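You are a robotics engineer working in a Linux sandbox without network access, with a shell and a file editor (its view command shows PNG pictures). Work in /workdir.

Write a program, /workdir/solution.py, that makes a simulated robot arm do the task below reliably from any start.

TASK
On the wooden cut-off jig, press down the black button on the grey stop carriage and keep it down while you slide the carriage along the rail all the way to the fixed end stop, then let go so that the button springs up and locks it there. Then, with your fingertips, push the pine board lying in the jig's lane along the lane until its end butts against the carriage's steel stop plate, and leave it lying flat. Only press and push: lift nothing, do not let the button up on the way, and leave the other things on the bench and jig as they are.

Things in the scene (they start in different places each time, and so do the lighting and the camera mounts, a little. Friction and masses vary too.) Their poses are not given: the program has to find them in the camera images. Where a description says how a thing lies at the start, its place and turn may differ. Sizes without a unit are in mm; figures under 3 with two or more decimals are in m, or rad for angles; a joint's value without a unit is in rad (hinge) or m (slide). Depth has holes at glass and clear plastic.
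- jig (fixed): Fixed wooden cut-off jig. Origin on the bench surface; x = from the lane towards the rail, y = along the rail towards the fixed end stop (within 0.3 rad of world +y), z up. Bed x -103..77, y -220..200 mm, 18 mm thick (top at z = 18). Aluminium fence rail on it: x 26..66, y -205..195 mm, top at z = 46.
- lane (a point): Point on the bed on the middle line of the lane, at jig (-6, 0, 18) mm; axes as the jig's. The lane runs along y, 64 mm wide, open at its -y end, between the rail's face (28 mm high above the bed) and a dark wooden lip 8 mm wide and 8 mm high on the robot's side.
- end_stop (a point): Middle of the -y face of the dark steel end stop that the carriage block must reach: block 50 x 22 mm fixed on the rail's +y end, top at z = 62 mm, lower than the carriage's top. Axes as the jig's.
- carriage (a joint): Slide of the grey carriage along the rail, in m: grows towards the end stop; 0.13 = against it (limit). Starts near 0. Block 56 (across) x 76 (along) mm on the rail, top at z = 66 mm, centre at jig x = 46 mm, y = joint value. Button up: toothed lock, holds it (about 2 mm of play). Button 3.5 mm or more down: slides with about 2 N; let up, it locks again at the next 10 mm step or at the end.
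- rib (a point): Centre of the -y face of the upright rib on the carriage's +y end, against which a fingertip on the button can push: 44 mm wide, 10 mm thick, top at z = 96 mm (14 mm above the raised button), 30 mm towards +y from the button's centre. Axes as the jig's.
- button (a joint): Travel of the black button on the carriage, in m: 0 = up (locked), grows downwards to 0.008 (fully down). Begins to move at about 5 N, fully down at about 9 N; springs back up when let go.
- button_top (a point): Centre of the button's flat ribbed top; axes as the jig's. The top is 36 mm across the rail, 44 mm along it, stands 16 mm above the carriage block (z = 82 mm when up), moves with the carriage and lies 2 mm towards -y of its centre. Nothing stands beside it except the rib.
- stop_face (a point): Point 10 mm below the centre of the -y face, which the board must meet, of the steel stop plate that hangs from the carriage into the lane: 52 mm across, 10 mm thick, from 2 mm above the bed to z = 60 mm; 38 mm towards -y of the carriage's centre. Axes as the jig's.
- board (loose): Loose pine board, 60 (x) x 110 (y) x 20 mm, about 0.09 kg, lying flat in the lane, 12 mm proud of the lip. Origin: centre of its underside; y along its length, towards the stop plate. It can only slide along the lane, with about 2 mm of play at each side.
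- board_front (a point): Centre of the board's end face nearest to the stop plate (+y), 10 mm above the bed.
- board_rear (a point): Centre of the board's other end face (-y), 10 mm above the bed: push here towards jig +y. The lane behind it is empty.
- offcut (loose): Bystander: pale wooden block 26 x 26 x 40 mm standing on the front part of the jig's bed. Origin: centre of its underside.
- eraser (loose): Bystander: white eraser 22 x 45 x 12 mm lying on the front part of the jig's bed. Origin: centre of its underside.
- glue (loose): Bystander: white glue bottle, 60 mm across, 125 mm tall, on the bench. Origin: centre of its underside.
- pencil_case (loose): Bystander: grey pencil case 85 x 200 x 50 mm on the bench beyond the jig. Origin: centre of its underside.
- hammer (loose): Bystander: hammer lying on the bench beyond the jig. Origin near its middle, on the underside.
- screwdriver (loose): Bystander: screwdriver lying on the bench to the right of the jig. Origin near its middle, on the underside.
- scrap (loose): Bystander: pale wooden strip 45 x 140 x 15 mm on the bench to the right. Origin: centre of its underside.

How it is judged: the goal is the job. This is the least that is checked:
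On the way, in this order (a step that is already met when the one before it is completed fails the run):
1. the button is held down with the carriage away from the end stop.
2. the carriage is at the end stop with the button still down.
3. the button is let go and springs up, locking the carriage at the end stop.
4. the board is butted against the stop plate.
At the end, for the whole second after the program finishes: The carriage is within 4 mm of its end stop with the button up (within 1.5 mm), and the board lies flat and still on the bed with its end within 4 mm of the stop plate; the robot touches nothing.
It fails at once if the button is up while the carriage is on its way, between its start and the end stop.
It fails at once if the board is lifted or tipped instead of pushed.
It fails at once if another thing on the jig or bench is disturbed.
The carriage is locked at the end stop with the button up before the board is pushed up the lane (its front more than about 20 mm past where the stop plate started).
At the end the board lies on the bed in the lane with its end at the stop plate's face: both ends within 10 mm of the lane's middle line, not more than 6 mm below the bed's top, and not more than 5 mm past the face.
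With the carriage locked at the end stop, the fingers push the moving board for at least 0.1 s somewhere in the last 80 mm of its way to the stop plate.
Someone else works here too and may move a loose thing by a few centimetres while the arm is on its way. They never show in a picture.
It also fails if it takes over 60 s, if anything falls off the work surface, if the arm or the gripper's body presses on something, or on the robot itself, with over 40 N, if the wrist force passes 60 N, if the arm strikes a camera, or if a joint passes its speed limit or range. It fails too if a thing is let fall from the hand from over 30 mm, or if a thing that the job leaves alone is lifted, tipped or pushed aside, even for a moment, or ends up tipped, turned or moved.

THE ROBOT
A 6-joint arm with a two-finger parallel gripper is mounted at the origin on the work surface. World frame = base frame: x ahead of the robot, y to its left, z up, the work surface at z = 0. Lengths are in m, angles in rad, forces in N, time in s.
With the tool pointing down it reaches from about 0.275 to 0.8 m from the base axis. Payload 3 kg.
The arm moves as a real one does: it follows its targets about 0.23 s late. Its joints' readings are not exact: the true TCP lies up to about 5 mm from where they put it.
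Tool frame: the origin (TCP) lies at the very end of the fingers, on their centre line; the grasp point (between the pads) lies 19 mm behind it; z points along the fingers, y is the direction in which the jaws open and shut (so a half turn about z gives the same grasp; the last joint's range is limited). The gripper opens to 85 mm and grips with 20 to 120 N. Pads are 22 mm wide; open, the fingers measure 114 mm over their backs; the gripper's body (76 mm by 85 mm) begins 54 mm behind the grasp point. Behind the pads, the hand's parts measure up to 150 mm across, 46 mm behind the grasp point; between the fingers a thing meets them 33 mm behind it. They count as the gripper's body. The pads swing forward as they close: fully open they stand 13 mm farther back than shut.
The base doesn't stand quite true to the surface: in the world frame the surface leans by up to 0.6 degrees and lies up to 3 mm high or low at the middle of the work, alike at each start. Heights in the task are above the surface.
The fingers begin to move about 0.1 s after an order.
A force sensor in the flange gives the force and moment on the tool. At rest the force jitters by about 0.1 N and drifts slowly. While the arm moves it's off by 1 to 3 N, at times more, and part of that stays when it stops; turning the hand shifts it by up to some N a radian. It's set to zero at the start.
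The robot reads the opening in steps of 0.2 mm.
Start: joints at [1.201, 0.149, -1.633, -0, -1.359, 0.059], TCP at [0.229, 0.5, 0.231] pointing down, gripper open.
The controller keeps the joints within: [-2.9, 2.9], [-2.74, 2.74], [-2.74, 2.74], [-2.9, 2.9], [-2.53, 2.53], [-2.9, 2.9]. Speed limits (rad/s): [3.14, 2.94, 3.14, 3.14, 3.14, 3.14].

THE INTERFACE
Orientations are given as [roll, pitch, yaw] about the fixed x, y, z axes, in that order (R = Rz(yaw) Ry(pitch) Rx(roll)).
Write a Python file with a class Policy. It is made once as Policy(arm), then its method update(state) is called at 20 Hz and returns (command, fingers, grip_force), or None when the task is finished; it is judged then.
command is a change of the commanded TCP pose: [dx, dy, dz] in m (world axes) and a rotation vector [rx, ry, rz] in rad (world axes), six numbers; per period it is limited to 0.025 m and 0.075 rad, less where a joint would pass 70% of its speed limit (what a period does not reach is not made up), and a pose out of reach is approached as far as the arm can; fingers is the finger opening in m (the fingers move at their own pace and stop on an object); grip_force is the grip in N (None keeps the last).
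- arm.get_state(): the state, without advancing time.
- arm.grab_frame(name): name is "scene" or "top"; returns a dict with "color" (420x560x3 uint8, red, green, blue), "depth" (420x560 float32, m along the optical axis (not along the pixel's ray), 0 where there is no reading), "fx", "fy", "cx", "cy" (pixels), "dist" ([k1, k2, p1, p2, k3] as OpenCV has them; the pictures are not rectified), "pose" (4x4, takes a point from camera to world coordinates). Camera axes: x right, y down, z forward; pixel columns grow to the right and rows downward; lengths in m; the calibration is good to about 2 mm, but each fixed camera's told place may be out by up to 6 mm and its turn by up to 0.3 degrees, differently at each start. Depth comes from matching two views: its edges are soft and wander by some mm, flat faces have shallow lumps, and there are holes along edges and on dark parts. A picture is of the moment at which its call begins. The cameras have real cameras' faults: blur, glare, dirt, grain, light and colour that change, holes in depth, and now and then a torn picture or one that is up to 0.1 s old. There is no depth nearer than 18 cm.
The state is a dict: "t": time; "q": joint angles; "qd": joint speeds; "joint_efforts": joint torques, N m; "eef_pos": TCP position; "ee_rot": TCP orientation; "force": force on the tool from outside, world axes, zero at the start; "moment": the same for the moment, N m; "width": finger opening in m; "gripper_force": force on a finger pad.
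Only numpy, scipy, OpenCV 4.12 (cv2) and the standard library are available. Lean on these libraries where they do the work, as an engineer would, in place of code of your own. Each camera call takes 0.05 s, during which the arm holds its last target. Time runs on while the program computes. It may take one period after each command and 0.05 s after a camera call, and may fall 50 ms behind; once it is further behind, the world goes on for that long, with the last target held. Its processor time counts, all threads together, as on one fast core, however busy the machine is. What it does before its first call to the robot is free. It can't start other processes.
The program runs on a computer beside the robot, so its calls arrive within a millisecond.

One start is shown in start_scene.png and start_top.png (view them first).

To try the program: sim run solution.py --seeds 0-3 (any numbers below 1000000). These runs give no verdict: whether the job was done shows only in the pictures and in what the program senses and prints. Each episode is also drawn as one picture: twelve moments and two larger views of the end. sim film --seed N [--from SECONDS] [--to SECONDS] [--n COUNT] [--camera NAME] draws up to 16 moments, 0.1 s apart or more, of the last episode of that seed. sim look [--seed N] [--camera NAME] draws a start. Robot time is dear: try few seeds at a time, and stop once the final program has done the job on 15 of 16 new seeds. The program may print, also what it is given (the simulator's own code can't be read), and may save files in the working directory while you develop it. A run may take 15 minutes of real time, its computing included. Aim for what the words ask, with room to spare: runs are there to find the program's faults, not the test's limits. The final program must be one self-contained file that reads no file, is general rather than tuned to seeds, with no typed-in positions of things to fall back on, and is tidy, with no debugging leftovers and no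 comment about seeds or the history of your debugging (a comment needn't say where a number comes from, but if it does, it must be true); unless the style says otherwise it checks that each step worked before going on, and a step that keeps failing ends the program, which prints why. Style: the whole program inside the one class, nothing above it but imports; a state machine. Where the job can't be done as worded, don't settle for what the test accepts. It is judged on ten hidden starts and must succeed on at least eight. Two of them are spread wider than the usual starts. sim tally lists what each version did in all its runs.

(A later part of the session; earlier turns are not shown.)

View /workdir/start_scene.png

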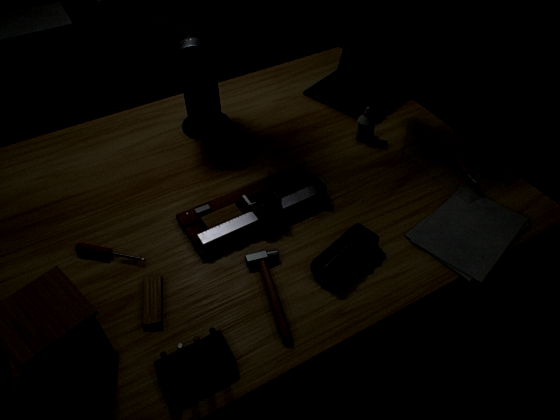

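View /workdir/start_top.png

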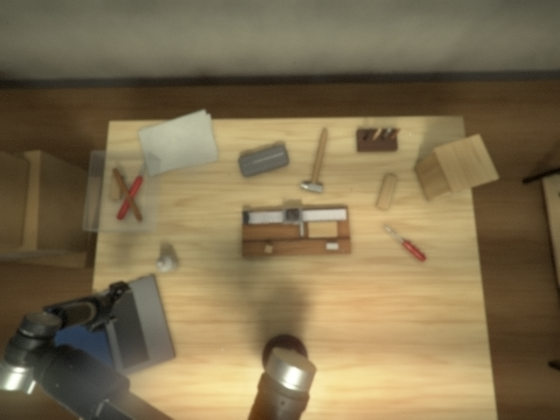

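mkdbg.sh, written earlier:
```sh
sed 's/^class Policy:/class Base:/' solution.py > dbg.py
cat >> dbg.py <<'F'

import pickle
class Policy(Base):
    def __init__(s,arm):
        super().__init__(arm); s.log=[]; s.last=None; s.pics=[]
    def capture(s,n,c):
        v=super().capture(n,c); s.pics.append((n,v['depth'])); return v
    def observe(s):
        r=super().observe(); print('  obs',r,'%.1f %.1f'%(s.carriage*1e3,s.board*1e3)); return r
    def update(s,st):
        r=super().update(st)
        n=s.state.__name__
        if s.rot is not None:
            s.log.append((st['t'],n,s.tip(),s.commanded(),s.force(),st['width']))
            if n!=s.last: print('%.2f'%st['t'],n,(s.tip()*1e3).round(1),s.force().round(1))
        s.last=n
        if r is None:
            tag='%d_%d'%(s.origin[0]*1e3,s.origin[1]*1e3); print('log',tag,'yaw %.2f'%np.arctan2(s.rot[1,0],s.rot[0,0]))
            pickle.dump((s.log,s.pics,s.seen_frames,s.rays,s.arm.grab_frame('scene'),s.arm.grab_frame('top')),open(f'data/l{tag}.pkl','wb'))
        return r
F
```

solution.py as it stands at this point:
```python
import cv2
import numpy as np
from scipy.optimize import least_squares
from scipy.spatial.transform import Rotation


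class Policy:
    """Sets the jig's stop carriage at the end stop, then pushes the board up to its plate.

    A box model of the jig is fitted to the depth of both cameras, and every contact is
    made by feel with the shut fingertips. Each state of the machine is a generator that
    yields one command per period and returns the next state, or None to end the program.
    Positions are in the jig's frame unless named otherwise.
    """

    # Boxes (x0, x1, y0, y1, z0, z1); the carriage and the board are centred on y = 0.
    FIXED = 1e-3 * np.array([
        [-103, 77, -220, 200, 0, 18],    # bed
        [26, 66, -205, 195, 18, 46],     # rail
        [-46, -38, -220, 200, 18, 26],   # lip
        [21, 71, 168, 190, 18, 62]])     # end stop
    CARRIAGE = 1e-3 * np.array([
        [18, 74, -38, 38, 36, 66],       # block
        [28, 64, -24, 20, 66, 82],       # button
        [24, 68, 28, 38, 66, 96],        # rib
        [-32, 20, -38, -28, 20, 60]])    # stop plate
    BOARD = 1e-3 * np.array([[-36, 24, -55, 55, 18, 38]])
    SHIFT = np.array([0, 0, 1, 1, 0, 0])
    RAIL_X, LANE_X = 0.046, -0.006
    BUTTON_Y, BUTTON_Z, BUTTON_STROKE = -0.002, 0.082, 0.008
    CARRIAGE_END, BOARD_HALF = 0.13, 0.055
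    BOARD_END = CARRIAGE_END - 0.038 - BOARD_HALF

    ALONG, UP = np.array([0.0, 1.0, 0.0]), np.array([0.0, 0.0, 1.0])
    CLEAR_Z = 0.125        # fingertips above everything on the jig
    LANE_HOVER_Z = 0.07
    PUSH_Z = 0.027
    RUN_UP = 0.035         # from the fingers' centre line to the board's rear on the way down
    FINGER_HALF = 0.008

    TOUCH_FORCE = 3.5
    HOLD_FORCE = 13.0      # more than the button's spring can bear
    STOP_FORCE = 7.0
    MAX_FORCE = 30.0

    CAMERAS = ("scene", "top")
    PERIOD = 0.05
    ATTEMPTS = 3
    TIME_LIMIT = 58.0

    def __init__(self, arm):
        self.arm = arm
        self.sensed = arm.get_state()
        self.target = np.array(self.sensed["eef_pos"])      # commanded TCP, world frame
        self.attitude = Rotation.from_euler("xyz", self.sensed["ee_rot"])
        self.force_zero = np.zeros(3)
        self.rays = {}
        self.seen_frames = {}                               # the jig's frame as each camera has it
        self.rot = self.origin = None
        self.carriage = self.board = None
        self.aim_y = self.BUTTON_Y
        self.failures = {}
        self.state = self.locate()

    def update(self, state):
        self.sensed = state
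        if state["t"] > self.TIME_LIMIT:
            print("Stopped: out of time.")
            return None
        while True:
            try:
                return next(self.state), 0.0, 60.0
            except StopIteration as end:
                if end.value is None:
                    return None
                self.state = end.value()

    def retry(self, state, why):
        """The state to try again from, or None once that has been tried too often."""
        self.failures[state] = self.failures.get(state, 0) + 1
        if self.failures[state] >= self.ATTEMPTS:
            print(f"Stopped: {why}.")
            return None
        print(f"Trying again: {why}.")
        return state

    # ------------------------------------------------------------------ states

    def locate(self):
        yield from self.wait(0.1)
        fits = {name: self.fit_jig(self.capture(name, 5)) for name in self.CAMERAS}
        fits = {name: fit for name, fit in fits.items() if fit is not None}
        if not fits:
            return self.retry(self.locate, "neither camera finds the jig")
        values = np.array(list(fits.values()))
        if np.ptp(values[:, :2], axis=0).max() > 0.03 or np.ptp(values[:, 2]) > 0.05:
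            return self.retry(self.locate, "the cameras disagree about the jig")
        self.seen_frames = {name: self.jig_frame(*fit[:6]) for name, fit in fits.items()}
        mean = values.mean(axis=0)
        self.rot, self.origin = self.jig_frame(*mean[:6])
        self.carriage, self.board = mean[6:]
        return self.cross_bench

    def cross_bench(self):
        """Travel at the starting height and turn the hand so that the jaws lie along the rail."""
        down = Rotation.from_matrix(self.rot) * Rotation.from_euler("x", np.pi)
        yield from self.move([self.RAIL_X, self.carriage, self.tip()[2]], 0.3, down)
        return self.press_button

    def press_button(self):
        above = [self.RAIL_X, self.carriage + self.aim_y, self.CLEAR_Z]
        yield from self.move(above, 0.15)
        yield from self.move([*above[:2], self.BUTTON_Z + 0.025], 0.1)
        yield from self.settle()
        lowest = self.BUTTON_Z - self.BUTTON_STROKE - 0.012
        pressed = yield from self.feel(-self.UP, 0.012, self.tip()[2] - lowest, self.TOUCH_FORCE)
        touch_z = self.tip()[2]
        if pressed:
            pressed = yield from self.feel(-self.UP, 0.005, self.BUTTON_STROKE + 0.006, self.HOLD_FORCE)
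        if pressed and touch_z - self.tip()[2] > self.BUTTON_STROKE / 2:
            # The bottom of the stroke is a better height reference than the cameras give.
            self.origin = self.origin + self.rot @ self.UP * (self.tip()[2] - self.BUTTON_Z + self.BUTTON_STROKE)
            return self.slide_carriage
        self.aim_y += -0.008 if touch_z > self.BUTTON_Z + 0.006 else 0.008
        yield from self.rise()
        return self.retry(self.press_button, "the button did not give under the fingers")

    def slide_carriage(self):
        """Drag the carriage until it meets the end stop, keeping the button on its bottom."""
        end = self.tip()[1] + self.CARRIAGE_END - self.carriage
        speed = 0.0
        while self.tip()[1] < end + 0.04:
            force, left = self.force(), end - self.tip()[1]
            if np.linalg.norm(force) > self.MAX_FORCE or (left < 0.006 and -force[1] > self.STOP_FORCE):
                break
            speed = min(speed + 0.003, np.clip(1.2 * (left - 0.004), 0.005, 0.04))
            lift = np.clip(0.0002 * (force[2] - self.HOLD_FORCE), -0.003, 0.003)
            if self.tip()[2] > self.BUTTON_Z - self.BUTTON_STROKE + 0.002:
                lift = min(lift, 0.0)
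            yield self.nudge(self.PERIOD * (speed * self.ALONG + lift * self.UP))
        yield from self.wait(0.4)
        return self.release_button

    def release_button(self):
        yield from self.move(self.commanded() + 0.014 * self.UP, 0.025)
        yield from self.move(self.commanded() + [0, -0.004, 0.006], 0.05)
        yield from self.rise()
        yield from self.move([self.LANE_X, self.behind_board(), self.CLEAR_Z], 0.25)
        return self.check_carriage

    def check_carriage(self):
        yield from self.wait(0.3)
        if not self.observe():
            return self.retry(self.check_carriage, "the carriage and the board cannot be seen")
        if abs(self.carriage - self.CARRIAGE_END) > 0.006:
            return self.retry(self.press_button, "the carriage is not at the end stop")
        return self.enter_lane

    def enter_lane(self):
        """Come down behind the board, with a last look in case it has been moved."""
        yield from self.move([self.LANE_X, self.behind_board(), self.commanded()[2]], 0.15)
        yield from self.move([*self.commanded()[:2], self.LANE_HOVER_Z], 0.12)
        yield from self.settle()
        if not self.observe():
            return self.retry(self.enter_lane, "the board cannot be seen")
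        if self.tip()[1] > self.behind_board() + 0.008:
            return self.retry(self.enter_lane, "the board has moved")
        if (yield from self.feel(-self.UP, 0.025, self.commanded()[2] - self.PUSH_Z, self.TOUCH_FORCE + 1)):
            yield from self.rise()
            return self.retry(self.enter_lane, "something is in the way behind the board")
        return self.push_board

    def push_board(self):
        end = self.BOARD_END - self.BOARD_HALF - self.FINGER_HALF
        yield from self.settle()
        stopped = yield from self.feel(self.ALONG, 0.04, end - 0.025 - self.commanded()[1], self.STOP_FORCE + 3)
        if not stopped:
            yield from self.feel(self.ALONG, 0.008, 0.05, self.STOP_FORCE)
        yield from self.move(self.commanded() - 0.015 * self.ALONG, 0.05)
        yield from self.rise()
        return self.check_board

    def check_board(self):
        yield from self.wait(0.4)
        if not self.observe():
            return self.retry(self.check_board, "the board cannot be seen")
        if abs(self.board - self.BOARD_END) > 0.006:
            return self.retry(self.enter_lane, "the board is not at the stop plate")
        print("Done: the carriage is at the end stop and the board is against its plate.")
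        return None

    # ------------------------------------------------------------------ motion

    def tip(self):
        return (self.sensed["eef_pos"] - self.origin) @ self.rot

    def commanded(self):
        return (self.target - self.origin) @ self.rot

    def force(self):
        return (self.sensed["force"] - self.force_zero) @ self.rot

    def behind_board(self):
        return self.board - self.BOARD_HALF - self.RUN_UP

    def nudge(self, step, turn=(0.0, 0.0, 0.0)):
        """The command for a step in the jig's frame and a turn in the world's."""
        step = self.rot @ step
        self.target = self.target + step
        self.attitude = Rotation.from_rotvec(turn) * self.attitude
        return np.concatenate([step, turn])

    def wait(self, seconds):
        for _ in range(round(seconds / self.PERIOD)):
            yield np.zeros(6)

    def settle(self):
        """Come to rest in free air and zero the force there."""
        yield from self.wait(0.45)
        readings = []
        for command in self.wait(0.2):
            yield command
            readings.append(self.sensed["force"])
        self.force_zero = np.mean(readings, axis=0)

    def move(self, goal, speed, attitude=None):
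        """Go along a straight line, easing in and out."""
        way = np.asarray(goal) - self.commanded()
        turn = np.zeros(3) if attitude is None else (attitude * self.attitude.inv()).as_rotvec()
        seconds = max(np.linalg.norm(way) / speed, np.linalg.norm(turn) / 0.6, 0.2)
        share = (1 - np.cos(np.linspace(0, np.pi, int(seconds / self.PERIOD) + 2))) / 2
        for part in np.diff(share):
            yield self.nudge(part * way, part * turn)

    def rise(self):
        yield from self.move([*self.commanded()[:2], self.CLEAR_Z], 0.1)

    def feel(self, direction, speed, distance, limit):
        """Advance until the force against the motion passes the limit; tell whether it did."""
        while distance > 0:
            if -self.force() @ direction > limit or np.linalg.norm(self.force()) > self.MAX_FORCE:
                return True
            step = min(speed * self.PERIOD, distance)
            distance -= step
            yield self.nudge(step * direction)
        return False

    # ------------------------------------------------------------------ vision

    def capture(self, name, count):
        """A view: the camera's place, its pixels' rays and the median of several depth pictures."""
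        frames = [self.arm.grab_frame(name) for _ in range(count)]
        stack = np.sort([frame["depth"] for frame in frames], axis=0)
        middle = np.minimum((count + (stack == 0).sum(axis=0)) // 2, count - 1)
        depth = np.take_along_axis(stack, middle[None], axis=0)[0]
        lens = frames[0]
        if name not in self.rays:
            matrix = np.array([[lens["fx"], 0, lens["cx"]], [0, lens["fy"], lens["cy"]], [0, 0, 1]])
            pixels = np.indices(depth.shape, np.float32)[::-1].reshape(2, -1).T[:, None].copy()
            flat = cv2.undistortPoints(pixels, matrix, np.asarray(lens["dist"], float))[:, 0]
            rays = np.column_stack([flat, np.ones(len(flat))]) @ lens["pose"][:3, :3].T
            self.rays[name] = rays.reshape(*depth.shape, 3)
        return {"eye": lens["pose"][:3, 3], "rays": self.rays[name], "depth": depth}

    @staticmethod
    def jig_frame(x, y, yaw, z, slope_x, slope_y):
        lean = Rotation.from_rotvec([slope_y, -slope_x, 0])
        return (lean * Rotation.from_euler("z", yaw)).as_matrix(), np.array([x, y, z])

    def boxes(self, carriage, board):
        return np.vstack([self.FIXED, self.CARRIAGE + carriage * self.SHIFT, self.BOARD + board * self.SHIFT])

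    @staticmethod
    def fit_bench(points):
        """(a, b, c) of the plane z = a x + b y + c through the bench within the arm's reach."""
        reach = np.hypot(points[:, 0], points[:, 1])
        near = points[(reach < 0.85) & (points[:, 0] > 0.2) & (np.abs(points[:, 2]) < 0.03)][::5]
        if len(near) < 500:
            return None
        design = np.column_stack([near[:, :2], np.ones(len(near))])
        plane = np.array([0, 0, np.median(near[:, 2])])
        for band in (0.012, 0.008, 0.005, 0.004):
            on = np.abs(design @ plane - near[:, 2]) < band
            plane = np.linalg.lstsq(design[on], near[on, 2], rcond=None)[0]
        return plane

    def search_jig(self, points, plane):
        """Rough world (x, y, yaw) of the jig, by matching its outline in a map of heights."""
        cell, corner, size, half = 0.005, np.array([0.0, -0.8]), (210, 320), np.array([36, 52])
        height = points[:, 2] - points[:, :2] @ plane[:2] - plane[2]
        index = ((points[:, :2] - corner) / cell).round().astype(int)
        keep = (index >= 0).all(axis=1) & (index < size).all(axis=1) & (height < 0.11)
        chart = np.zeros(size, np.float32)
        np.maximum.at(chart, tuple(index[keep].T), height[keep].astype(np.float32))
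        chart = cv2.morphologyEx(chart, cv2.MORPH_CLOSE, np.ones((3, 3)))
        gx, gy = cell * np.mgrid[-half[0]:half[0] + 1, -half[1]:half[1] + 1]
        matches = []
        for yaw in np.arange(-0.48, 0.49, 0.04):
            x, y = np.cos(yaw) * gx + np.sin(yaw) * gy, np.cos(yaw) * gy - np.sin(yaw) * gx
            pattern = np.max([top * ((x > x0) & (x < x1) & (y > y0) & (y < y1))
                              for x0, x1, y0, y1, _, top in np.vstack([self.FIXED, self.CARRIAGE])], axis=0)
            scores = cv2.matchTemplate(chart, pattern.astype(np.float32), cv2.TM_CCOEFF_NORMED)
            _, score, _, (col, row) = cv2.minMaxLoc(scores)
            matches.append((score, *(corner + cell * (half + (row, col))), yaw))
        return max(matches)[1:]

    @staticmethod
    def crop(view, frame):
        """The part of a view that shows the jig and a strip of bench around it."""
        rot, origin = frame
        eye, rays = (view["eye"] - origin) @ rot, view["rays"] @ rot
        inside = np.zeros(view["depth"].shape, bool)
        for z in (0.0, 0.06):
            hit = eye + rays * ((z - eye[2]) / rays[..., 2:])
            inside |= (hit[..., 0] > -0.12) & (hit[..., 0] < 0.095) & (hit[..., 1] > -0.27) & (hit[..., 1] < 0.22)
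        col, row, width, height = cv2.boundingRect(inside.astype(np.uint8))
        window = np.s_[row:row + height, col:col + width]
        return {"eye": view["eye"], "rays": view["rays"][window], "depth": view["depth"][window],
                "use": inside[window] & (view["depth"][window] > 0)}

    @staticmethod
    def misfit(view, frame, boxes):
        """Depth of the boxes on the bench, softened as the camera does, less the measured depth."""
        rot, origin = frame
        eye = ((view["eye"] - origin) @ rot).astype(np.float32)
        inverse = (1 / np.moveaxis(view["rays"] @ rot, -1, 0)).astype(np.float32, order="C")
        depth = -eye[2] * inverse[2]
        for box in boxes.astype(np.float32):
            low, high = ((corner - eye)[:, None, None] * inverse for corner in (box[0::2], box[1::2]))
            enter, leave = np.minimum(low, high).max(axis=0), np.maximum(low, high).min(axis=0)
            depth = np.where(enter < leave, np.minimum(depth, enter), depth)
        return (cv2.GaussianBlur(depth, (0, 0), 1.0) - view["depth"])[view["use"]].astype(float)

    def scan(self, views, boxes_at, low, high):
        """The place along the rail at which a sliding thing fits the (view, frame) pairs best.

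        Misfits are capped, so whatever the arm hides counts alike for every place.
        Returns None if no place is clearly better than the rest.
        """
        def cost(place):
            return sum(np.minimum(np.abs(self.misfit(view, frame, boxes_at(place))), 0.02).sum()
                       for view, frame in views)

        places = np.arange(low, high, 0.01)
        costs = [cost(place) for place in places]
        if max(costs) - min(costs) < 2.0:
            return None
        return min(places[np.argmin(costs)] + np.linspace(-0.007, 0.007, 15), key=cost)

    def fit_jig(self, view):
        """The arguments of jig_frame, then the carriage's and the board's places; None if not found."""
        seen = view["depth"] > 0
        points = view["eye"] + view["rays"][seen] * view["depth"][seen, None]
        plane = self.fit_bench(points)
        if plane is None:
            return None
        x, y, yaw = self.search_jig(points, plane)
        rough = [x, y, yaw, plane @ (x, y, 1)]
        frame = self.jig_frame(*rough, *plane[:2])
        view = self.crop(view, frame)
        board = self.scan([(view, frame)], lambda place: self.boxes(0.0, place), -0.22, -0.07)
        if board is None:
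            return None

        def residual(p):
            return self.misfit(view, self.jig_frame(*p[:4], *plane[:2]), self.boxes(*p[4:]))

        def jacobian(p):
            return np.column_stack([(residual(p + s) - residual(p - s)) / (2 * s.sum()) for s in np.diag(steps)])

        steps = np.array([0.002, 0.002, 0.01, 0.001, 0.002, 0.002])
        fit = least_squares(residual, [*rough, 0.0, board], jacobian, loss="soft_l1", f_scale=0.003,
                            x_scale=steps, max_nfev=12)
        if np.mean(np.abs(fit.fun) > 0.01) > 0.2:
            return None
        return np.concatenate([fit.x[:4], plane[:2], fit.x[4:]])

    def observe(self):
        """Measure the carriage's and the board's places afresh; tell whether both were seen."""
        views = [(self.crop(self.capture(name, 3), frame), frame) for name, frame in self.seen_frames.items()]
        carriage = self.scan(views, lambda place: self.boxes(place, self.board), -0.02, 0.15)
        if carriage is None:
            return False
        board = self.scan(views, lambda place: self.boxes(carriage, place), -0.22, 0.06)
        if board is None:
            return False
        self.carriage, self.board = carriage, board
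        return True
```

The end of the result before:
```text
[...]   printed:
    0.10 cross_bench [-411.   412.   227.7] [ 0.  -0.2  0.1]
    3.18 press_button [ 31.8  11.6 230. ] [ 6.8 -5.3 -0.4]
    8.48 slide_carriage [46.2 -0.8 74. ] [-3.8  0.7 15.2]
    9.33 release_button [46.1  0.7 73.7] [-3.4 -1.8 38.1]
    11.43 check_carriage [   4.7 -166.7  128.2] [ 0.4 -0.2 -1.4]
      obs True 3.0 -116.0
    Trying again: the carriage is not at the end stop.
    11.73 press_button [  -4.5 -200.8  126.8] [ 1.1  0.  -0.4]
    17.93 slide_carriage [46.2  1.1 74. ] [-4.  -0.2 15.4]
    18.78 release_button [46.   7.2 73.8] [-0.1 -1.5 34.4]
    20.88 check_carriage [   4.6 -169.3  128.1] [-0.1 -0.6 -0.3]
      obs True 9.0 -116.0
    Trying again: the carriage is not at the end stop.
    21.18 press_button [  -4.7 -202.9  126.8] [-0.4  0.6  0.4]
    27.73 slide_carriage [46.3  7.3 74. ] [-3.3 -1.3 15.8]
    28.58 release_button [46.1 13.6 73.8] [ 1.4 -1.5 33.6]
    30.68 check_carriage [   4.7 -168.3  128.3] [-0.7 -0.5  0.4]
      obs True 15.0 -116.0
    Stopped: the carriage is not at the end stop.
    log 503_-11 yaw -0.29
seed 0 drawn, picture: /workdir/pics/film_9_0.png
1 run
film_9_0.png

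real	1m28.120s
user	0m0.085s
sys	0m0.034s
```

```bash
cd /workdir; cat > show.py <<'E'
import pickle,sys,numpy as np
np.set_printoptions(precision=2,suppress=True,linewidth=200)
L=pickle.load(open(f'data/l{sys.argv[1]}.pkl','rb'))[0]
k=int(sys.argv[4]) if len(sys.argv)>4 else 1
for t,n,p,c,f,w in L[::k]:
    if float(sys.argv[2])<=t<=float(sys.argv[3]): print('%.2f %-8s'%(t,n[:8]),p*1e3,c*1e3,f.round(1),'%.1f'%(w*1e3))
E
python3 show.py 503_-11 3 10.5
```

View /workdir/pics/film_9_0.png

```text
3.03 cross_be [ 13.62  26.63 230.22] [ 44.05   2.58 227.69] [ 7.6 -4.4  0.5] 0.0
3.08 cross_be [ 20.34  20.58 230.16] [ 45.51   1.26 227.69] [ 6.9 -3.9  0.1] 0.0
3.13 cross_be [ 26.4   15.55 230.13] [ 46.     0.82 227.69] [ 6.6 -5.1 -0.3] 0.0
3.18 press_bu [ 31.8   11.61 229.97] [ 46.     0.79 226.4 ] [ 6.8 -5.3 -0.4] 0.0
3.23 press_bu [ 36.31   8.48 229.64] [ 46.     0.72 222.6 ] [ 7.4 -5.1 -0.7] 0.0
3.28 press_bu [ 39.77   6.09 229.2 ] [ 46.     0.6  216.49] [ 6.7 -4.8  0. ] 0.0
3.33 press_bu [ 42.06   4.35 228.51] [ 46.     0.44 208.36] [ 7.  -4.7 -0.1] 0.0
3.38 press_bu [ 43.11   3.05 227.21] [ 46.     0.25 198.62] [ 7.  -4.8  0.1] 0.0
3.43 press_bu [ 43.2    2.03 225.19] [ 46.     0.04 187.77] [ 5.9 -5.1 -0.2] 0.0
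3.48 press_bu [ 44.6    1.82 223.04] [ 46.    -0.18 176.34] [ 6.  -4.4  0.8] 0.0
3.53 press_bu [ 47.15   2.14 219.35] [ 46.    -0.4  164.92] [ 7.2 -4.   0.5] 0.0
3.58 press_bu [ 48.51   2.18 212.66] [ 46.    -0.62 154.07] [ 7.4 -4.9  1.2] 0.0
3.63 press_bu [ 48.46   1.85 203.62] [ 46.    -0.81 144.33] [ 6.6 -5.2 -0.6] 0.0
3.68 press_bu [ 48.01   1.44 193.61] [ 46.    -0.96 136.2 ] [ 6.9 -4.6  0.3] 0.0
3.73 press_bu [ 47.82   1.11 183.36] [ 46.    -1.08 130.08] [ 6.8 -4.5 -0.3] 0.0
3.78 press_bu [ 47.83   0.84 173.22] [ 46.    -1.16 126.29] [ 7.  -5.3  0.4] 0.0
3.83 press_bu [ 47.84   0.63 163.45] [ 46.    -1.18 125.  ] [ 7.  -5.2  0.4] 0.0
3.88 press_bu [ 47.74   0.39 154.46] [ 46.    -1.18 123.28] [ 7.7 -4.9 -0.4] 0.0
3.93 press_bu [ 47.56   0.16 146.63] [ 46.    -1.18 118.78] [ 5.8 -4.6 -1.2] 0.0
3.98 press_bu [ 47.27  -0.05 140.18] [ 46.    -1.18 113.22] [ 6.4 -4.6  0.1] 0.0
4.03 press_bu [ 47.    -0.26 135.06] [ 46.    -1.18 108.72] [ 6.1 -4.6  0.1] 0.0
4.08 press_bu [ 46.9  -0.4 130.7] [ 46.    -1.18 107.  ] [ 7.1 -5.3 -0. ] 0.0
4.13 press_bu [ 46.95  -0.46 126.42] [ 46.    -1.18 107.  ] [ 7.6 -6.1  0.4] 0.0
4.18 press_bu [ 46.95  -0.51 122.01] [ 46.    -1.18 107.  ] [ 6.9 -5.3 -0.4] 0.0
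4.23 press_bu [ 46.76  -0.61 117.8 ] [ 46.    -1.18 107.  ] [ 7.5 -5.6 -0. ] 0.0
4.28 press_bu [ 46.42  -0.73 114.36] [ 46.    -1.18 107.  ] [ 6.8 -4.8 -0.9] 0.0
4.33 press_bu [ 46.14  -0.84 111.91] [ 46.    -1.18 107.  ] [ 6.1 -5.  -0.6] 0.0
4.38 press_bu [ 46.04  -0.91 110.35] [ 46.    -1.18 107.  ] [ 6.3 -5.3 -0.7] 0.0
4.43 press_bu [ 46.08  -0.91 109.46] [ 46.    -1.18 107.  ] [ 6.4 -4.5 -0.3] 0.0
4.48 press_bu [ 46.18  -0.9  108.95] [ 46.    -1.18 107.  ] [ 6.7 -4.6  0. ] 0.0
4.53 press_bu [ 46.24  -0.86 108.63] [ 46.    -1.18 107.  ] [ 6.7 -4.8 -0.1] 0.0
4.58 press_bu [ 46.27  -0.87 108.41] [ 46.    -1.18 107.  ] [ 7.  -4.8  0.2] 0.0
4.63 press_bu [ 46.26  -0.88 108.23] [ 46.    -1.18 107.  ] [ 6.7 -4.7  0.3] 0.0
4.68 press_bu [ 46.23  -0.88 108.09] [ 46.    -1.18 107.  ] [ 6.3 -5.3  0.7] 0.0
4.73 press_bu [ 46.2   -0.9  107.96] [ 46.    -1.18 107.  ] [ 6.8 -5.1  0.2] 0.0
4.78 press_bu [ 46.15  -0.9  107.85] [ 46.    -1.18 106.4 ] [-0.1  0.  -0.4] 0.0
4.83 press_bu [ 46.12  -0.91 107.76] [ 46.    -1.18 105.8 ] [ 0.  -0.1 -0.1] 0.0
4.88 press_bu [ 46.12  -0.92 107.7 ] [ 46.    -1.18 105.2 ] [-0.1  0.1 -0.2] 0.0
4.93 press_bu [ 46.12  -0.92 107.56] [ 46.    -1.18 104.6 ] [ 0.1  0.5 -0.2] 0.0
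4.98 press_bu [ 46.14  -0.91 107.31] [ 46.    -1.18 104.  ] [ 0.1  0.2 -0.5] 0.0
5.03 press_bu [ 46.13  -0.91 106.93] [ 46.    -1.18 103.4 ] [ 0.1  0.  -0.2] 0.0
5.08 press_bu [ 46.11  -0.93 106.44] [ 46.    -1.18 102.8 ] [ 0.2  0.  -0.1] 0.0
5.13 press_bu [ 46.08  -0.94 105.91] [ 46.    -1.18 102.2 ] [-0.2 -0.3 -0.3] 0.0
5.18 press_bu [ 46.06  -0.96 105.35] [ 46.    -1.18 101.6 ] [-0.1 -0.3 -0.1] 0.0
5.23 press_bu [ 46.04  -0.97 104.76] [ 46.    -1.18 101.  ] [ 0.3 -0.3  0.4] 0.0
5.28 press_bu [ 46.03  -0.98 104.18] [ 46.    -1.18 100.4 ] [ 0.4 -0.1 -0.2] 0.0
5.33 press_bu [ 46.04  -0.98 103.59] [46.   -1.18 99.8 ] [ 0.   0.1 -0.4] 0.0
5.38 press_bu [ 46.04  -0.99 103.01] [46.   -1.18 99.2 ] [0.3 0.7 0.2] 0.0
5.43 press_bu [ 46.05  -0.99 102.42] [46.   -1.18 98.6 ] [ 0.3  0.  -0.4] 0.0
5.48 press_bu [ 46.05  -0.99 101.83] [46.   -1.18 98.  ] [ 0.3  0.1 -0.2] 0.0
5.53 press_bu [ 46.06  -0.99 101.24] [46.   -1.18 97.4 ] [ 0.5 -0.2 -0.6] 0.0
5.58 press_bu [ 46.05  -1.   100.65] [46.   -1.18 96.8 ] [ 0.2 -0.  -0.3] 0.0
5.63 press_bu [ 46.05  -1.02 100.03] [46.   -1.18 96.2 ] [-0.2  0.2 -0.2] 0.0
5.68 press_bu [46.07 -1.03 99.45] [46.   -1.18 95.6 ] [ 0.5 -0.   0. ] 0.0
5.73 press_bu [46.06 -1.02 98.85] [46.   -1.18 95.  ] [ 0.8 -0.1  0.6] 0.0
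5.78 press_bu [46.07 -1.02 98.26] [46.   -1.18 94.4 ] [ 0.4  0.  -0.1] 0.0
5.83 press_bu [46.07 -1.03 97.65] [46.   -1.18 93.8 ] [ 0.2  0.5 -0.6] 0.0
5.88 press_bu [46.06 -1.03 97.05] [46.   -1.18 93.2 ] [ 0.6  0.2 -0. ] 0.0
5.93 press_bu [46.08 -1.04 96.46] [46.   -1.18 92.6 ] [ 0.5  0.6 -0.4] 0.0
5.98 press_bu [46.08 -1.05 95.86] [46.   -1.18 92.  ] [0.1 0.2 0.1] 0.0
6.03 press_bu [46.07 -1.05 95.26] [46.   -1.18 91.4 ] [ 0.3  0.6 -0.3] 0.0
6.08 press_bu [46.07 -1.06 94.65] [46.   -1.18 90.8 ] [ 0.1  0.9 -0.8] 0.0
6.13 press_bu [46.07 -1.06 94.06] [46.   -1.18 90.2 ] [-0.   0.2 -0.6] 0.0
6.18 press_bu [46.07 -1.06 93.45] [46.   -1.18 89.6 ] [ 0.3  0.4 -0.2] 0.0
6.23 press_bu [46.07 -1.07 92.85] [46.   -1.18 89.  ] [ 0.3 -0.1 -0.3] 0.0
6.28 press_bu [46.09 -1.08 92.25] [46.   -1.18 88.4 ] [-0.2  0.2 -0.8] 0.0
6.33 press_bu [46.07 -1.09 91.65] [46.   -1.18 87.8 ] [ 0.4  0.4 -0.3] 0.0
6.38 press_bu [46.09 -1.09 91.06] [46.   -1.18 87.2 ] [ 0.4  0.4 -0.2] 0.0
6.43 press_bu [46.09 -1.09 90.47] [46.   -1.18 86.6 ] [ 0.2  0.1 -0. ] 0.0
6.48 press_bu [46.09 -1.09 89.86] [46.   -1.18 86.  ] [0.  0.3 0.1] 0.0
6.53 press_bu [46.1  -1.1  89.27] [46.   -1.18 85.4 ] [ 0.2 -0.2  0.1] 0.0
6.58 press_bu [46.09 -1.11 88.66] [46.   -1.18 84.8 ] [0.2 0.4 0.1] 0.0
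6.63 press_bu [46.09 -1.12 88.06] [46.   -1.18 84.2 ] [-0.1  0.5  0.1] 0.0
6.68 press_bu [46.09 -1.13 87.46] [46.   -1.18 83.6 ] [ 0.5  0.6 -0.2] 0.0
6.73 press_bu [46.09 -1.13 86.86] [46.   -1.18 83.  ] [ 0.4  0.4 -0.1] 0.0
6.78 press_bu [46.11 -1.13 86.27] [46.   -1.18 82.4 ] [-0.5  0.3 -0.1] 0.0
6.83 press_bu [46.04 -0.98 85.63] [46.   -1.18 81.8 ] [-0.4  0.4 -0.4] 0.0
6.88 press_bu [45.97 -0.79 85.01] [46.   -1.18 81.2 ] [-0.1  0.7 -0.3] 0.0
6.93 press_bu [45.96 -0.8  84.4 ] [46.   -1.18 80.6 ] [0.1 0.6 0.3] 0.0
6.98 press_bu [45.96 -0.8  83.8 ] [46.   -1.18 80.  ] [-0.3  0.4 -0. ] 0.0
7.03 press_bu [45.96 -0.82 83.19] [46.   -1.18 79.4 ] [ 0.5 -0.4 -0.6] 0.0
7.08 press_bu [46.01 -0.8  82.73] [46.   -1.18 79.15] [-0.8  0.2  4.2] 0.0
7.13 press_bu [46.03 -0.8  82.37] [46.   -1.18 78.9 ] [-1.8  0.2  4.8] 0.0
7.18 press_bu [46.03 -0.8  81.88] [46.   -1.18 78.65] [-2.1  0.5  5.3] 0.0
7.23 press_bu [46.05 -0.8  81.33] [46.   -1.18 78.4 ] [-1.5  0.8  5.1] 0.0
7.28 press_bu [46.05 -0.81 80.85] [46.   -1.18 78.15] [-1.1  0.7  5.5] 0.0
7.33 press_bu [46.04 -0.81 80.44] [46.   -1.18 77.9 ] [-1.6  0.2  5.2] 0.0
7.38 press_bu [46.05 -0.81 80.12] [46.   -1.18 77.65] [-1.1 -0.1  5.8] 0.0
7.43 press_bu [46.07 -0.81 79.83] [46.   -1.18 77.4 ] [-1.4  0.1  5.9] 0.0
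7.48 press_bu [46.07 -0.82 79.55] [46.   -1.18 77.15] [-1.2  0.4  5.8] 0.0
7.53 press_bu [46.07 -0.81 79.3 ] [46.   -1.18 76.9 ] [-1.4  0.6  6.1] 0.0
7.58 press_bu [46.07 -0.81 79.04] [46.   -1.18 76.65] [-1.2  0.7  6.3] 0.0
7.63 press_bu [46.08 -0.81 78.8 ] [46.   -1.18 76.4 ] [-1.5  0.7  6.5] 0.0
7.68 press_bu [46.07 -0.82 78.54] [46.   -1.18 76.15] [-1.8  0.7  6.6] 0.0
7.73 press_bu [46.08 -0.82 78.31] [46.   -1.18 75.9 ] [-1.6  1.2  6.6] 0.0
7.78 press_bu [46.07 -0.82 78.06] [46.   -1.18 75.65] [-1.6  1.3  6.1] 0.0
7.83 press_bu [46.09 -0.82 77.83] [46.   -1.18 75.4 ] [-1.9  0.9  7.2] 0.0
7.88 press_bu [46.09 -0.82 77.59] [46.   -1.18 75.15] [-1.7  0.5  7.3] 0.0
7.93 press_bu [46.09 -0.82 77.36] [46.   -1.18 74.9 ] [-1.5  1.2  6.9] 0.0
7.98 press_bu [46.11 -0.82 77.12] [46.   -1.18 74.65] [-1.8  0.7  7.1] 0.0
8.03 press_bu [46.1  -0.82 76.87] [46.   -1.18 74.4 ] [-2.1  0.6  7.5] 0.0
8.08 press_bu [46.11 -0.83 76.64] [46.   -1.18 74.15] [-1.7  1.2  7.6] 0.0
8.13 press_bu [46.1  -0.83 76.38] [46.   -1.18 73.9 ] [-1.8  1.   7.3] 0.0
8.18 press_bu [46.1  -0.83 76.15] [46.   -1.18 73.65] [-2.   0.8  8. ] 0.0
8.23 press_bu [46.1  -0.82 75.92] [46.   -1.18 73.4 ] [-2.2  0.9  8.5] 0.0
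8.28 press_bu [46.12 -0.83 75.7 ] [46.   -1.18 73.15] [-2.6  0.7  8.3] 0.0
8.33 press_bu [46.12 -0.83 75.44] [46.   -1.18 72.9 ] [-2.3  0.1  8.7] 0.0
8.38 press_bu [46.11 -0.83 75.2 ] [46.   -1.18 72.65] [-3.   0.8  8.8] 0.0
8.43 press_bu [46.13 -0.84 74.98] [46.   -1.18 72.4 ] [-2.9  0.3  8.9] 0.0
8.48 slide_ca [46.16 -0.82 74.  ] [46.   -1.03 71.56] [-3.8  0.7 15.2] 0.0
8.53 slide_ca [46.15 -0.83 73.99] [46.   -0.73 71.6 ] [-4.1  1.  16.6] 0.0
8.58 slide_ca [46.16 -0.83 73.96] [46.   -0.28 71.65] [-4.2  1.2 17.7] 0.0
8.63 slide_ca [46.15 -0.83 73.95] [46.    0.32 71.71] [-4.1  0.8 19.2] 0.0
8.68 slide_ca [46.14 -0.83 73.92] [46.    1.07 71.79] [-4.5  0.9 20.9] 0.0
8.73 slide_ca [46.15 -0.83 73.92] [46.    1.97 71.88] [-4.1  1.1 22.4] 0.0
8.78 slide_ca [46.13 -0.83 73.89] [46.    3.02 71.99] [-4.4  1.2 23.7] 0.0
8.83 slide_ca [46.15 -0.82 73.89] [46.    4.22 72.11] [-4.7  1.  25.7] 0.0
8.88 slide_ca [46.15 -0.83 73.85] [46.    5.57 72.26] [-4.8  1.1 27.5] 0.0
8.93 slide_ca [46.15 -0.85 73.83] [46.    5.57 72.26] [-5.3  1.1 30. ] 0.0
8.98 slide_ca [46.13 -0.84 73.78] [46.    5.57 72.26] [-5.3  0.9 33.4] 0.0
9.03 slide_ca [46.12 -0.77 73.76] [46.    5.57 72.26] [-4.7 -0.9 36.2] 0.0
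9.08 slide_ca [46.07 -0.47 73.73] [46.    5.57 72.26] [-3.8 -2.3 37.4] 0.0
9.13 slide_ca [46.03 -0.13 73.74] [46.    5.57 72.26] [-1.9 -2.1 37.7] 0.0
9.18 slide_ca [46.    0.16 73.72] [46.    5.57 72.26] [-1.1 -2.2 38.4] 0.0
9.23 slide_ca [46.02  0.4  73.7 ] [46.    5.57 72.26] [-2.1 -2.2 39.2] 0.0
9.28 slide_ca [46.06  0.62 73.76] [46.    5.57 72.26] [-3.1 -2.  36. ] 0.0
9.33 release_ [46.07  0.74 73.73] [46.    5.57 72.5 ] [-3.4 -1.8 38.1] 0.0
9.38 release_ [46.09  0.86 73.74] [46.    5.57 73.2 ] [-3.6 -1.5 37.5] 0.0
9.43 release_ [46.08  0.93 73.73] [46.    5.57 74.31] [-3.6 -2.2 37.6] 0.0
9.48 release_ [46.07  0.97 73.73] [46.    5.57 75.76] [-3.5 -2.  37.1] 0.0
9.53 release_ [46.07  1.   73.74] [46.    5.57 77.45] [-3.6 -2.1 36. ] 0.0
9.58 release_ [46.09  1.03 73.75] [46.    5.57 79.26] [-4.4 -2.2 35.1] 0.0
9.63 release_ [46.12  1.06 73.79] [46.    5.57 81.07] [-4.9 -1.9 33.4] 0.0
9.68 release_ [46.16  1.08 73.82] [46.    5.57 82.76] [-5.6 -2.3 31.4] 0.0
9.73 release_ [46.08  1.08 73.85] [46.    5.57 84.21] [-3.1 -1.7 26.4] 0.0
9.78 release_ [46.    1.06 73.96] [46.    5.57 85.32] [ 0.7 -1.4 17. ] 0.0
9.83 release_ [45.89  1.04 74.04] [46.    5.57 86.02] [ 4.1 -0.6 10.5] 0.0
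9.88 release_ [45.83  1.02 74.22] [46.    5.57 86.26] [ 6.1 -0.1  8.3] 0.0
9.93 release_ [45.8   1.01 74.75] [46.    5.19 86.83] [6.  0.2 8.1] 0.0
9.98 release_ [45.8   1.01 75.76] [46.    4.19 88.33] [6.4 0.1 7.3] 0.0
10.03 release_ [45.78  1.03 76.8 ] [46.    2.95 90.19] [6.1 0.7 6.2] 0.0
10.08 release_ [45.75  1.02 77.71] [46.    1.95 91.69] [6.5 1.3 6.2] 0.0
10.13 release_ [45.71  1.02 78.59] [46.    1.57 92.26] [8.  1.1 5.6] 0.0
10.18 release_ [45.12  0.9  79.38] [46.    1.57 93.88] [-0.   0.6 -1.7] 0.0
10.23 release_ [43.54  0.43 80.31] [46.    1.57 98.42] [-0.4  0.1 -1.3] 0.0
10.28 release_ [42.44  0.09 81.72] [ 46.     1.57 104.99] [ 0.5  0.1 -1.2] 0.0
10.33 release_ [42.36  0.09 83.84] [ 46.     1.57 112.27] [ 0.4  0.3 -1.3] 0.0
10.38 release_ [43.01  0.31 87.1 ] [ 46.     1.57 118.84] [-0.2  0.2 -1.4] 0.0
10.43 release_ [43.74  0.59 91.48] [ 46.     1.57 123.38] [ 0.6  0.1 -1.6] 0.0
10.48 release_ [44.38  0.84 96.87] [ 46.     1.57 125.  ] [ 0.4  0.5 -0.7] 0.0
```

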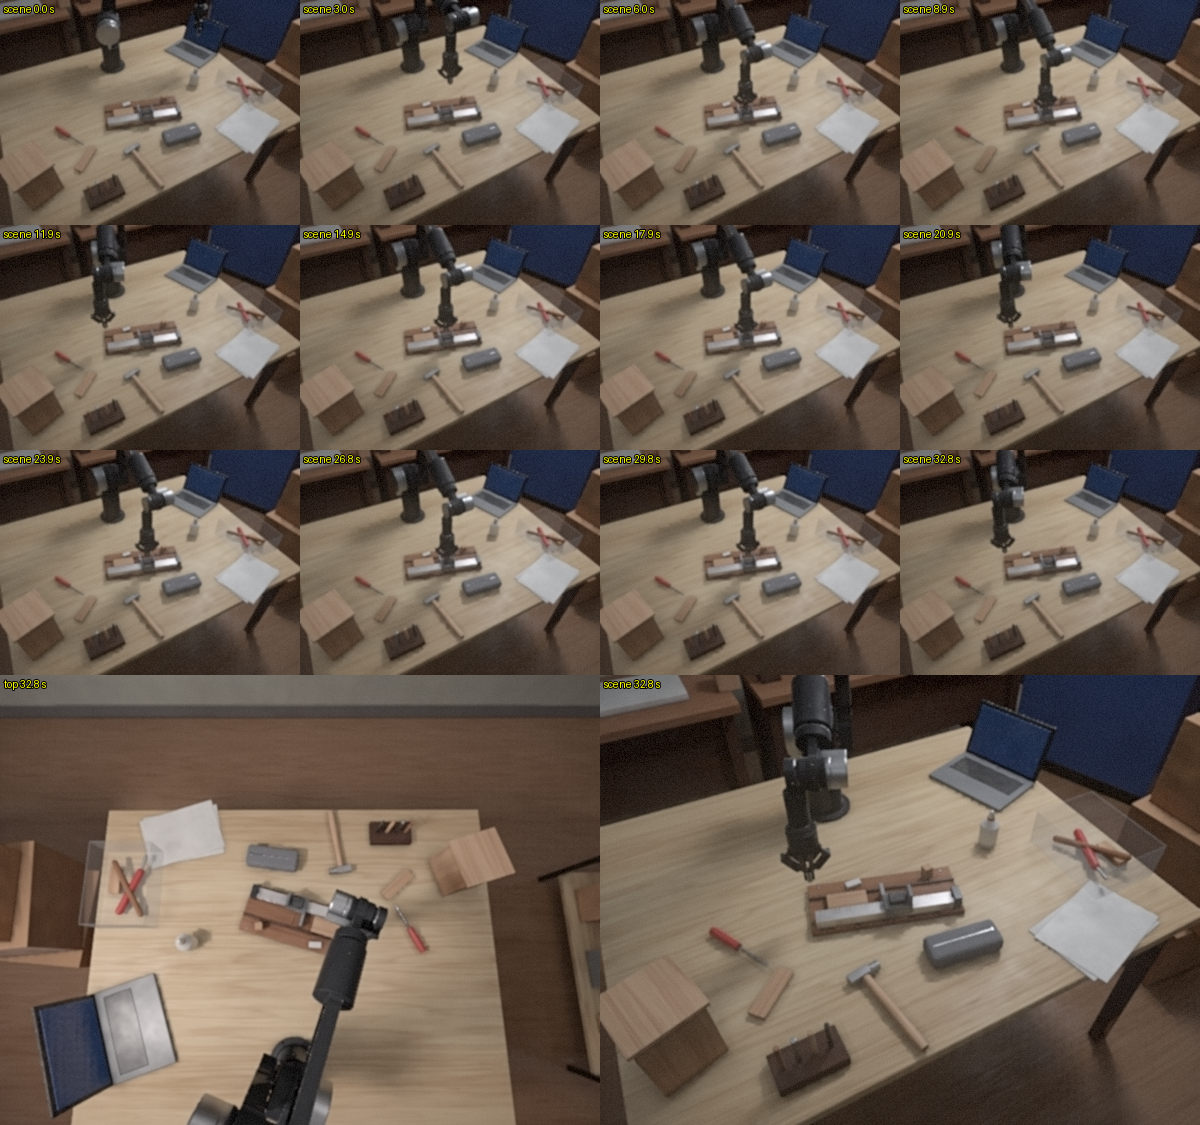

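```bash
cd /workdir; cat > ed.py <<'E'
import re
s=open('solution.py').read()
def between(a,b,new):
    global s
    i=s.index(a); j=s.index(b,i); s=s[:i]+new+s[j:]
between("    def press_button","    def check_carriage",'''    def press_button(self):
        """Feel for the button's top, then for the bottom of its stroke."""
        above = [self.RAIL_X, self.carriage + self.aim_y]
        bottom = self.BUTTON_Z - self.BUTTON_STROKE
        yield from self.move([*above, self.CLEAR_Z], 0.15)
        yield from self.move([*above, self.BUTTON_Z + 0.025], 0.05)
        yield from self.settle()
        pressed = yield from self.feel(-self.UP, 0.01, self.tip()[2] - bottom + 0.012, self.TOUCH_FORCE)
        touch_z = self.tip()[2]
        if pressed:
            pressed = yield from self.feel(-self.UP, 0.004, self.BUTTON_STROKE + 0.006, self.BOTTOM_FORCE)
        if pressed and touch_z - self.tip()[2] > self.BUTTON_STROKE / 2:
            # The bottom of the stroke is a better height reference than the cameras give.
            self.origin = self.origin + self.rot @ self.UP * (self.tip()[2] - bottom)
            return self.slide_carriage
        self.aim_y += -0.008 if touch_z > self.BUTTON_Z + 0.006 else 0.008
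        yield from self.rise()
        return self.retry(self.press_button, "the button did not give under the fingers")

    def slide_carriage(self):
        """Drag the carriage until it meets the end stop, with the button just off its hard bottom."""
        height = self.HOLD_Z
        yield self.nudge((height - self.commanded()[2]) * self.UP)
        yield from self.wait(0.4)
        end = self.tip()[1] + self.CARRIAGE_END - self.carriage
        speed = 0.0
        while self.commanded()[1] < end + 0.04:
            force, left = self.force(), end - self.commanded()[1]
            if -force[1] > (self.STOP_FORCE if end - self.tip()[1] < 0.006 else self.JAM_FORCE):
                break
            if force[2] > self.BOTTOM_FORCE + 2:
                height = min(height + 0.0001, self.HOLD_Z + 0.0015)
            speed = min(speed + 0.002, np.clip(1.2 * (left - 0.002), 0.004, 0.035))
            yield self.nudge(speed * self.PERIOD * self.ALONG + (height - self.commanded()[2]) * self.UP)
        yield self.ease_off(self.ALONG, 0.0005)
        return self.release_button

    def release_button(self):
        """Let the button up slowly while still leaning on the end stop, then leave."""
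        yield from self.move(self.commanded() + 0.012 * self.UP, 0.008)
        yield from self.move(self.commanded() + [0, -0.004, 0.004], 0.02)
        yield from self.rise()
        yield from self.move([self.LANE_X, self.behind_board(), self.CLEAR_Z], 0.2)
        return self.check_carriage

''')
s=s.replace("    HOLD_FORCE = 13.0      # more than the button's spring can bear\n    STOP_FORCE = 7.0\n    MAX_FORCE = 30.0\n","    BOTTOM_FORCE = 13.0    # more than the button's spring can bear\n    STOP_FORCE = 7.0\n    JAM_FORCE = 20.0\n")
s=s.replace("    LANE_HOVER_Z =","    HOLD_Z = BUTTON_Z - BUTTON_STROKE + 0.001\n    LANE_HOVER_Z =")
s=s.replace('''            yield self.nudge(part * way, part * turn)
''','''            yield self.nudge(part * way, part * turn)
        for command in self.wait(0.8):
            if np.linalg.norm(self.target - self.sensed["eef_pos"]) < 0.002:
                break
            yield command
''').replace("easing in and out.","easing in and out, and give the arm time to catch up.")
between("    def feel","    # ------------------------------------------------------------------ vision",'''    def ease_off(self, direction, lead=0.0):
        """Take back the target's lead over the arm, which would go on building force in a contact."""
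        return self.nudge(-max((self.commanded() - self.tip()) @ direction - lead, 0.0) * direction)

    def feel(self, direction, speed, distance, limit):
        """Advance until the force against the motion passes the limit; tell whether it did."""
        for step in np.diff(np.linspace(0, distance, int(max(distance, 0) / speed / self.PERIOD) + 2)):
            yield self.nudge(step * direction)
            if -self.force() @ direction > limit or np.linalg.norm(self.force()) > self.JAM_FORCE:
                yield self.ease_off(direction)
                return True
        return False

''')
open('solution.py','w').write(s)
E
python3 ed.py; sh mkdbg.sh; time sim run dbg.py --seeds 0
```

```text
seed 0: ran (41.25 s, 0.3 s of it while the program computed)
  peaks (forces smoothed over 0.04 s; joint_speed as a share of its limit): {'wrist_N': 17.18, 'joint_speed': 0.28}
  printed:
    0.10 cross_bench [-410.8  412.1  227.7] [ 0.  -0.2  0.1]
    3.51 press_button [ 44.7   2.1 228.1] [ 6.2 -4.2 -0.3]
    11.46 slide_carriage [46.3 -1.2 74. ] [-4.6  1.6 15.5]
    19.96 release_button [ 45.5 129.   74. ] [-3.7 -7.6 15.3]
    25.66 check_carriage [  -5.7 -203.7  126. ] [0.2 0.4 0.1]
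      obs True 130.0 -116.0
    25.96 enter_lane [  -5.8 -204.5  125.9] [-0.1 -0.3  0.6]
      obs True 130.0 -116.0
    30.15 push_board [  -6.  -206.3   33.1] [0.3 0.  0.2]
    39.15 check_board [ -6.  -47.8 123.4] [-0.8  0.9 -0.7]
      obs True 130.0 37.0
    Done: the carriage is at the end stop and the board is against its plate.
    log 503_-11 yaw -0.29
seed 0 drawn, picture: /workdir/pics/film_10_0.png
1 run

real	1m44.367s
user	0m0.068s
sys	0m0.014s
```

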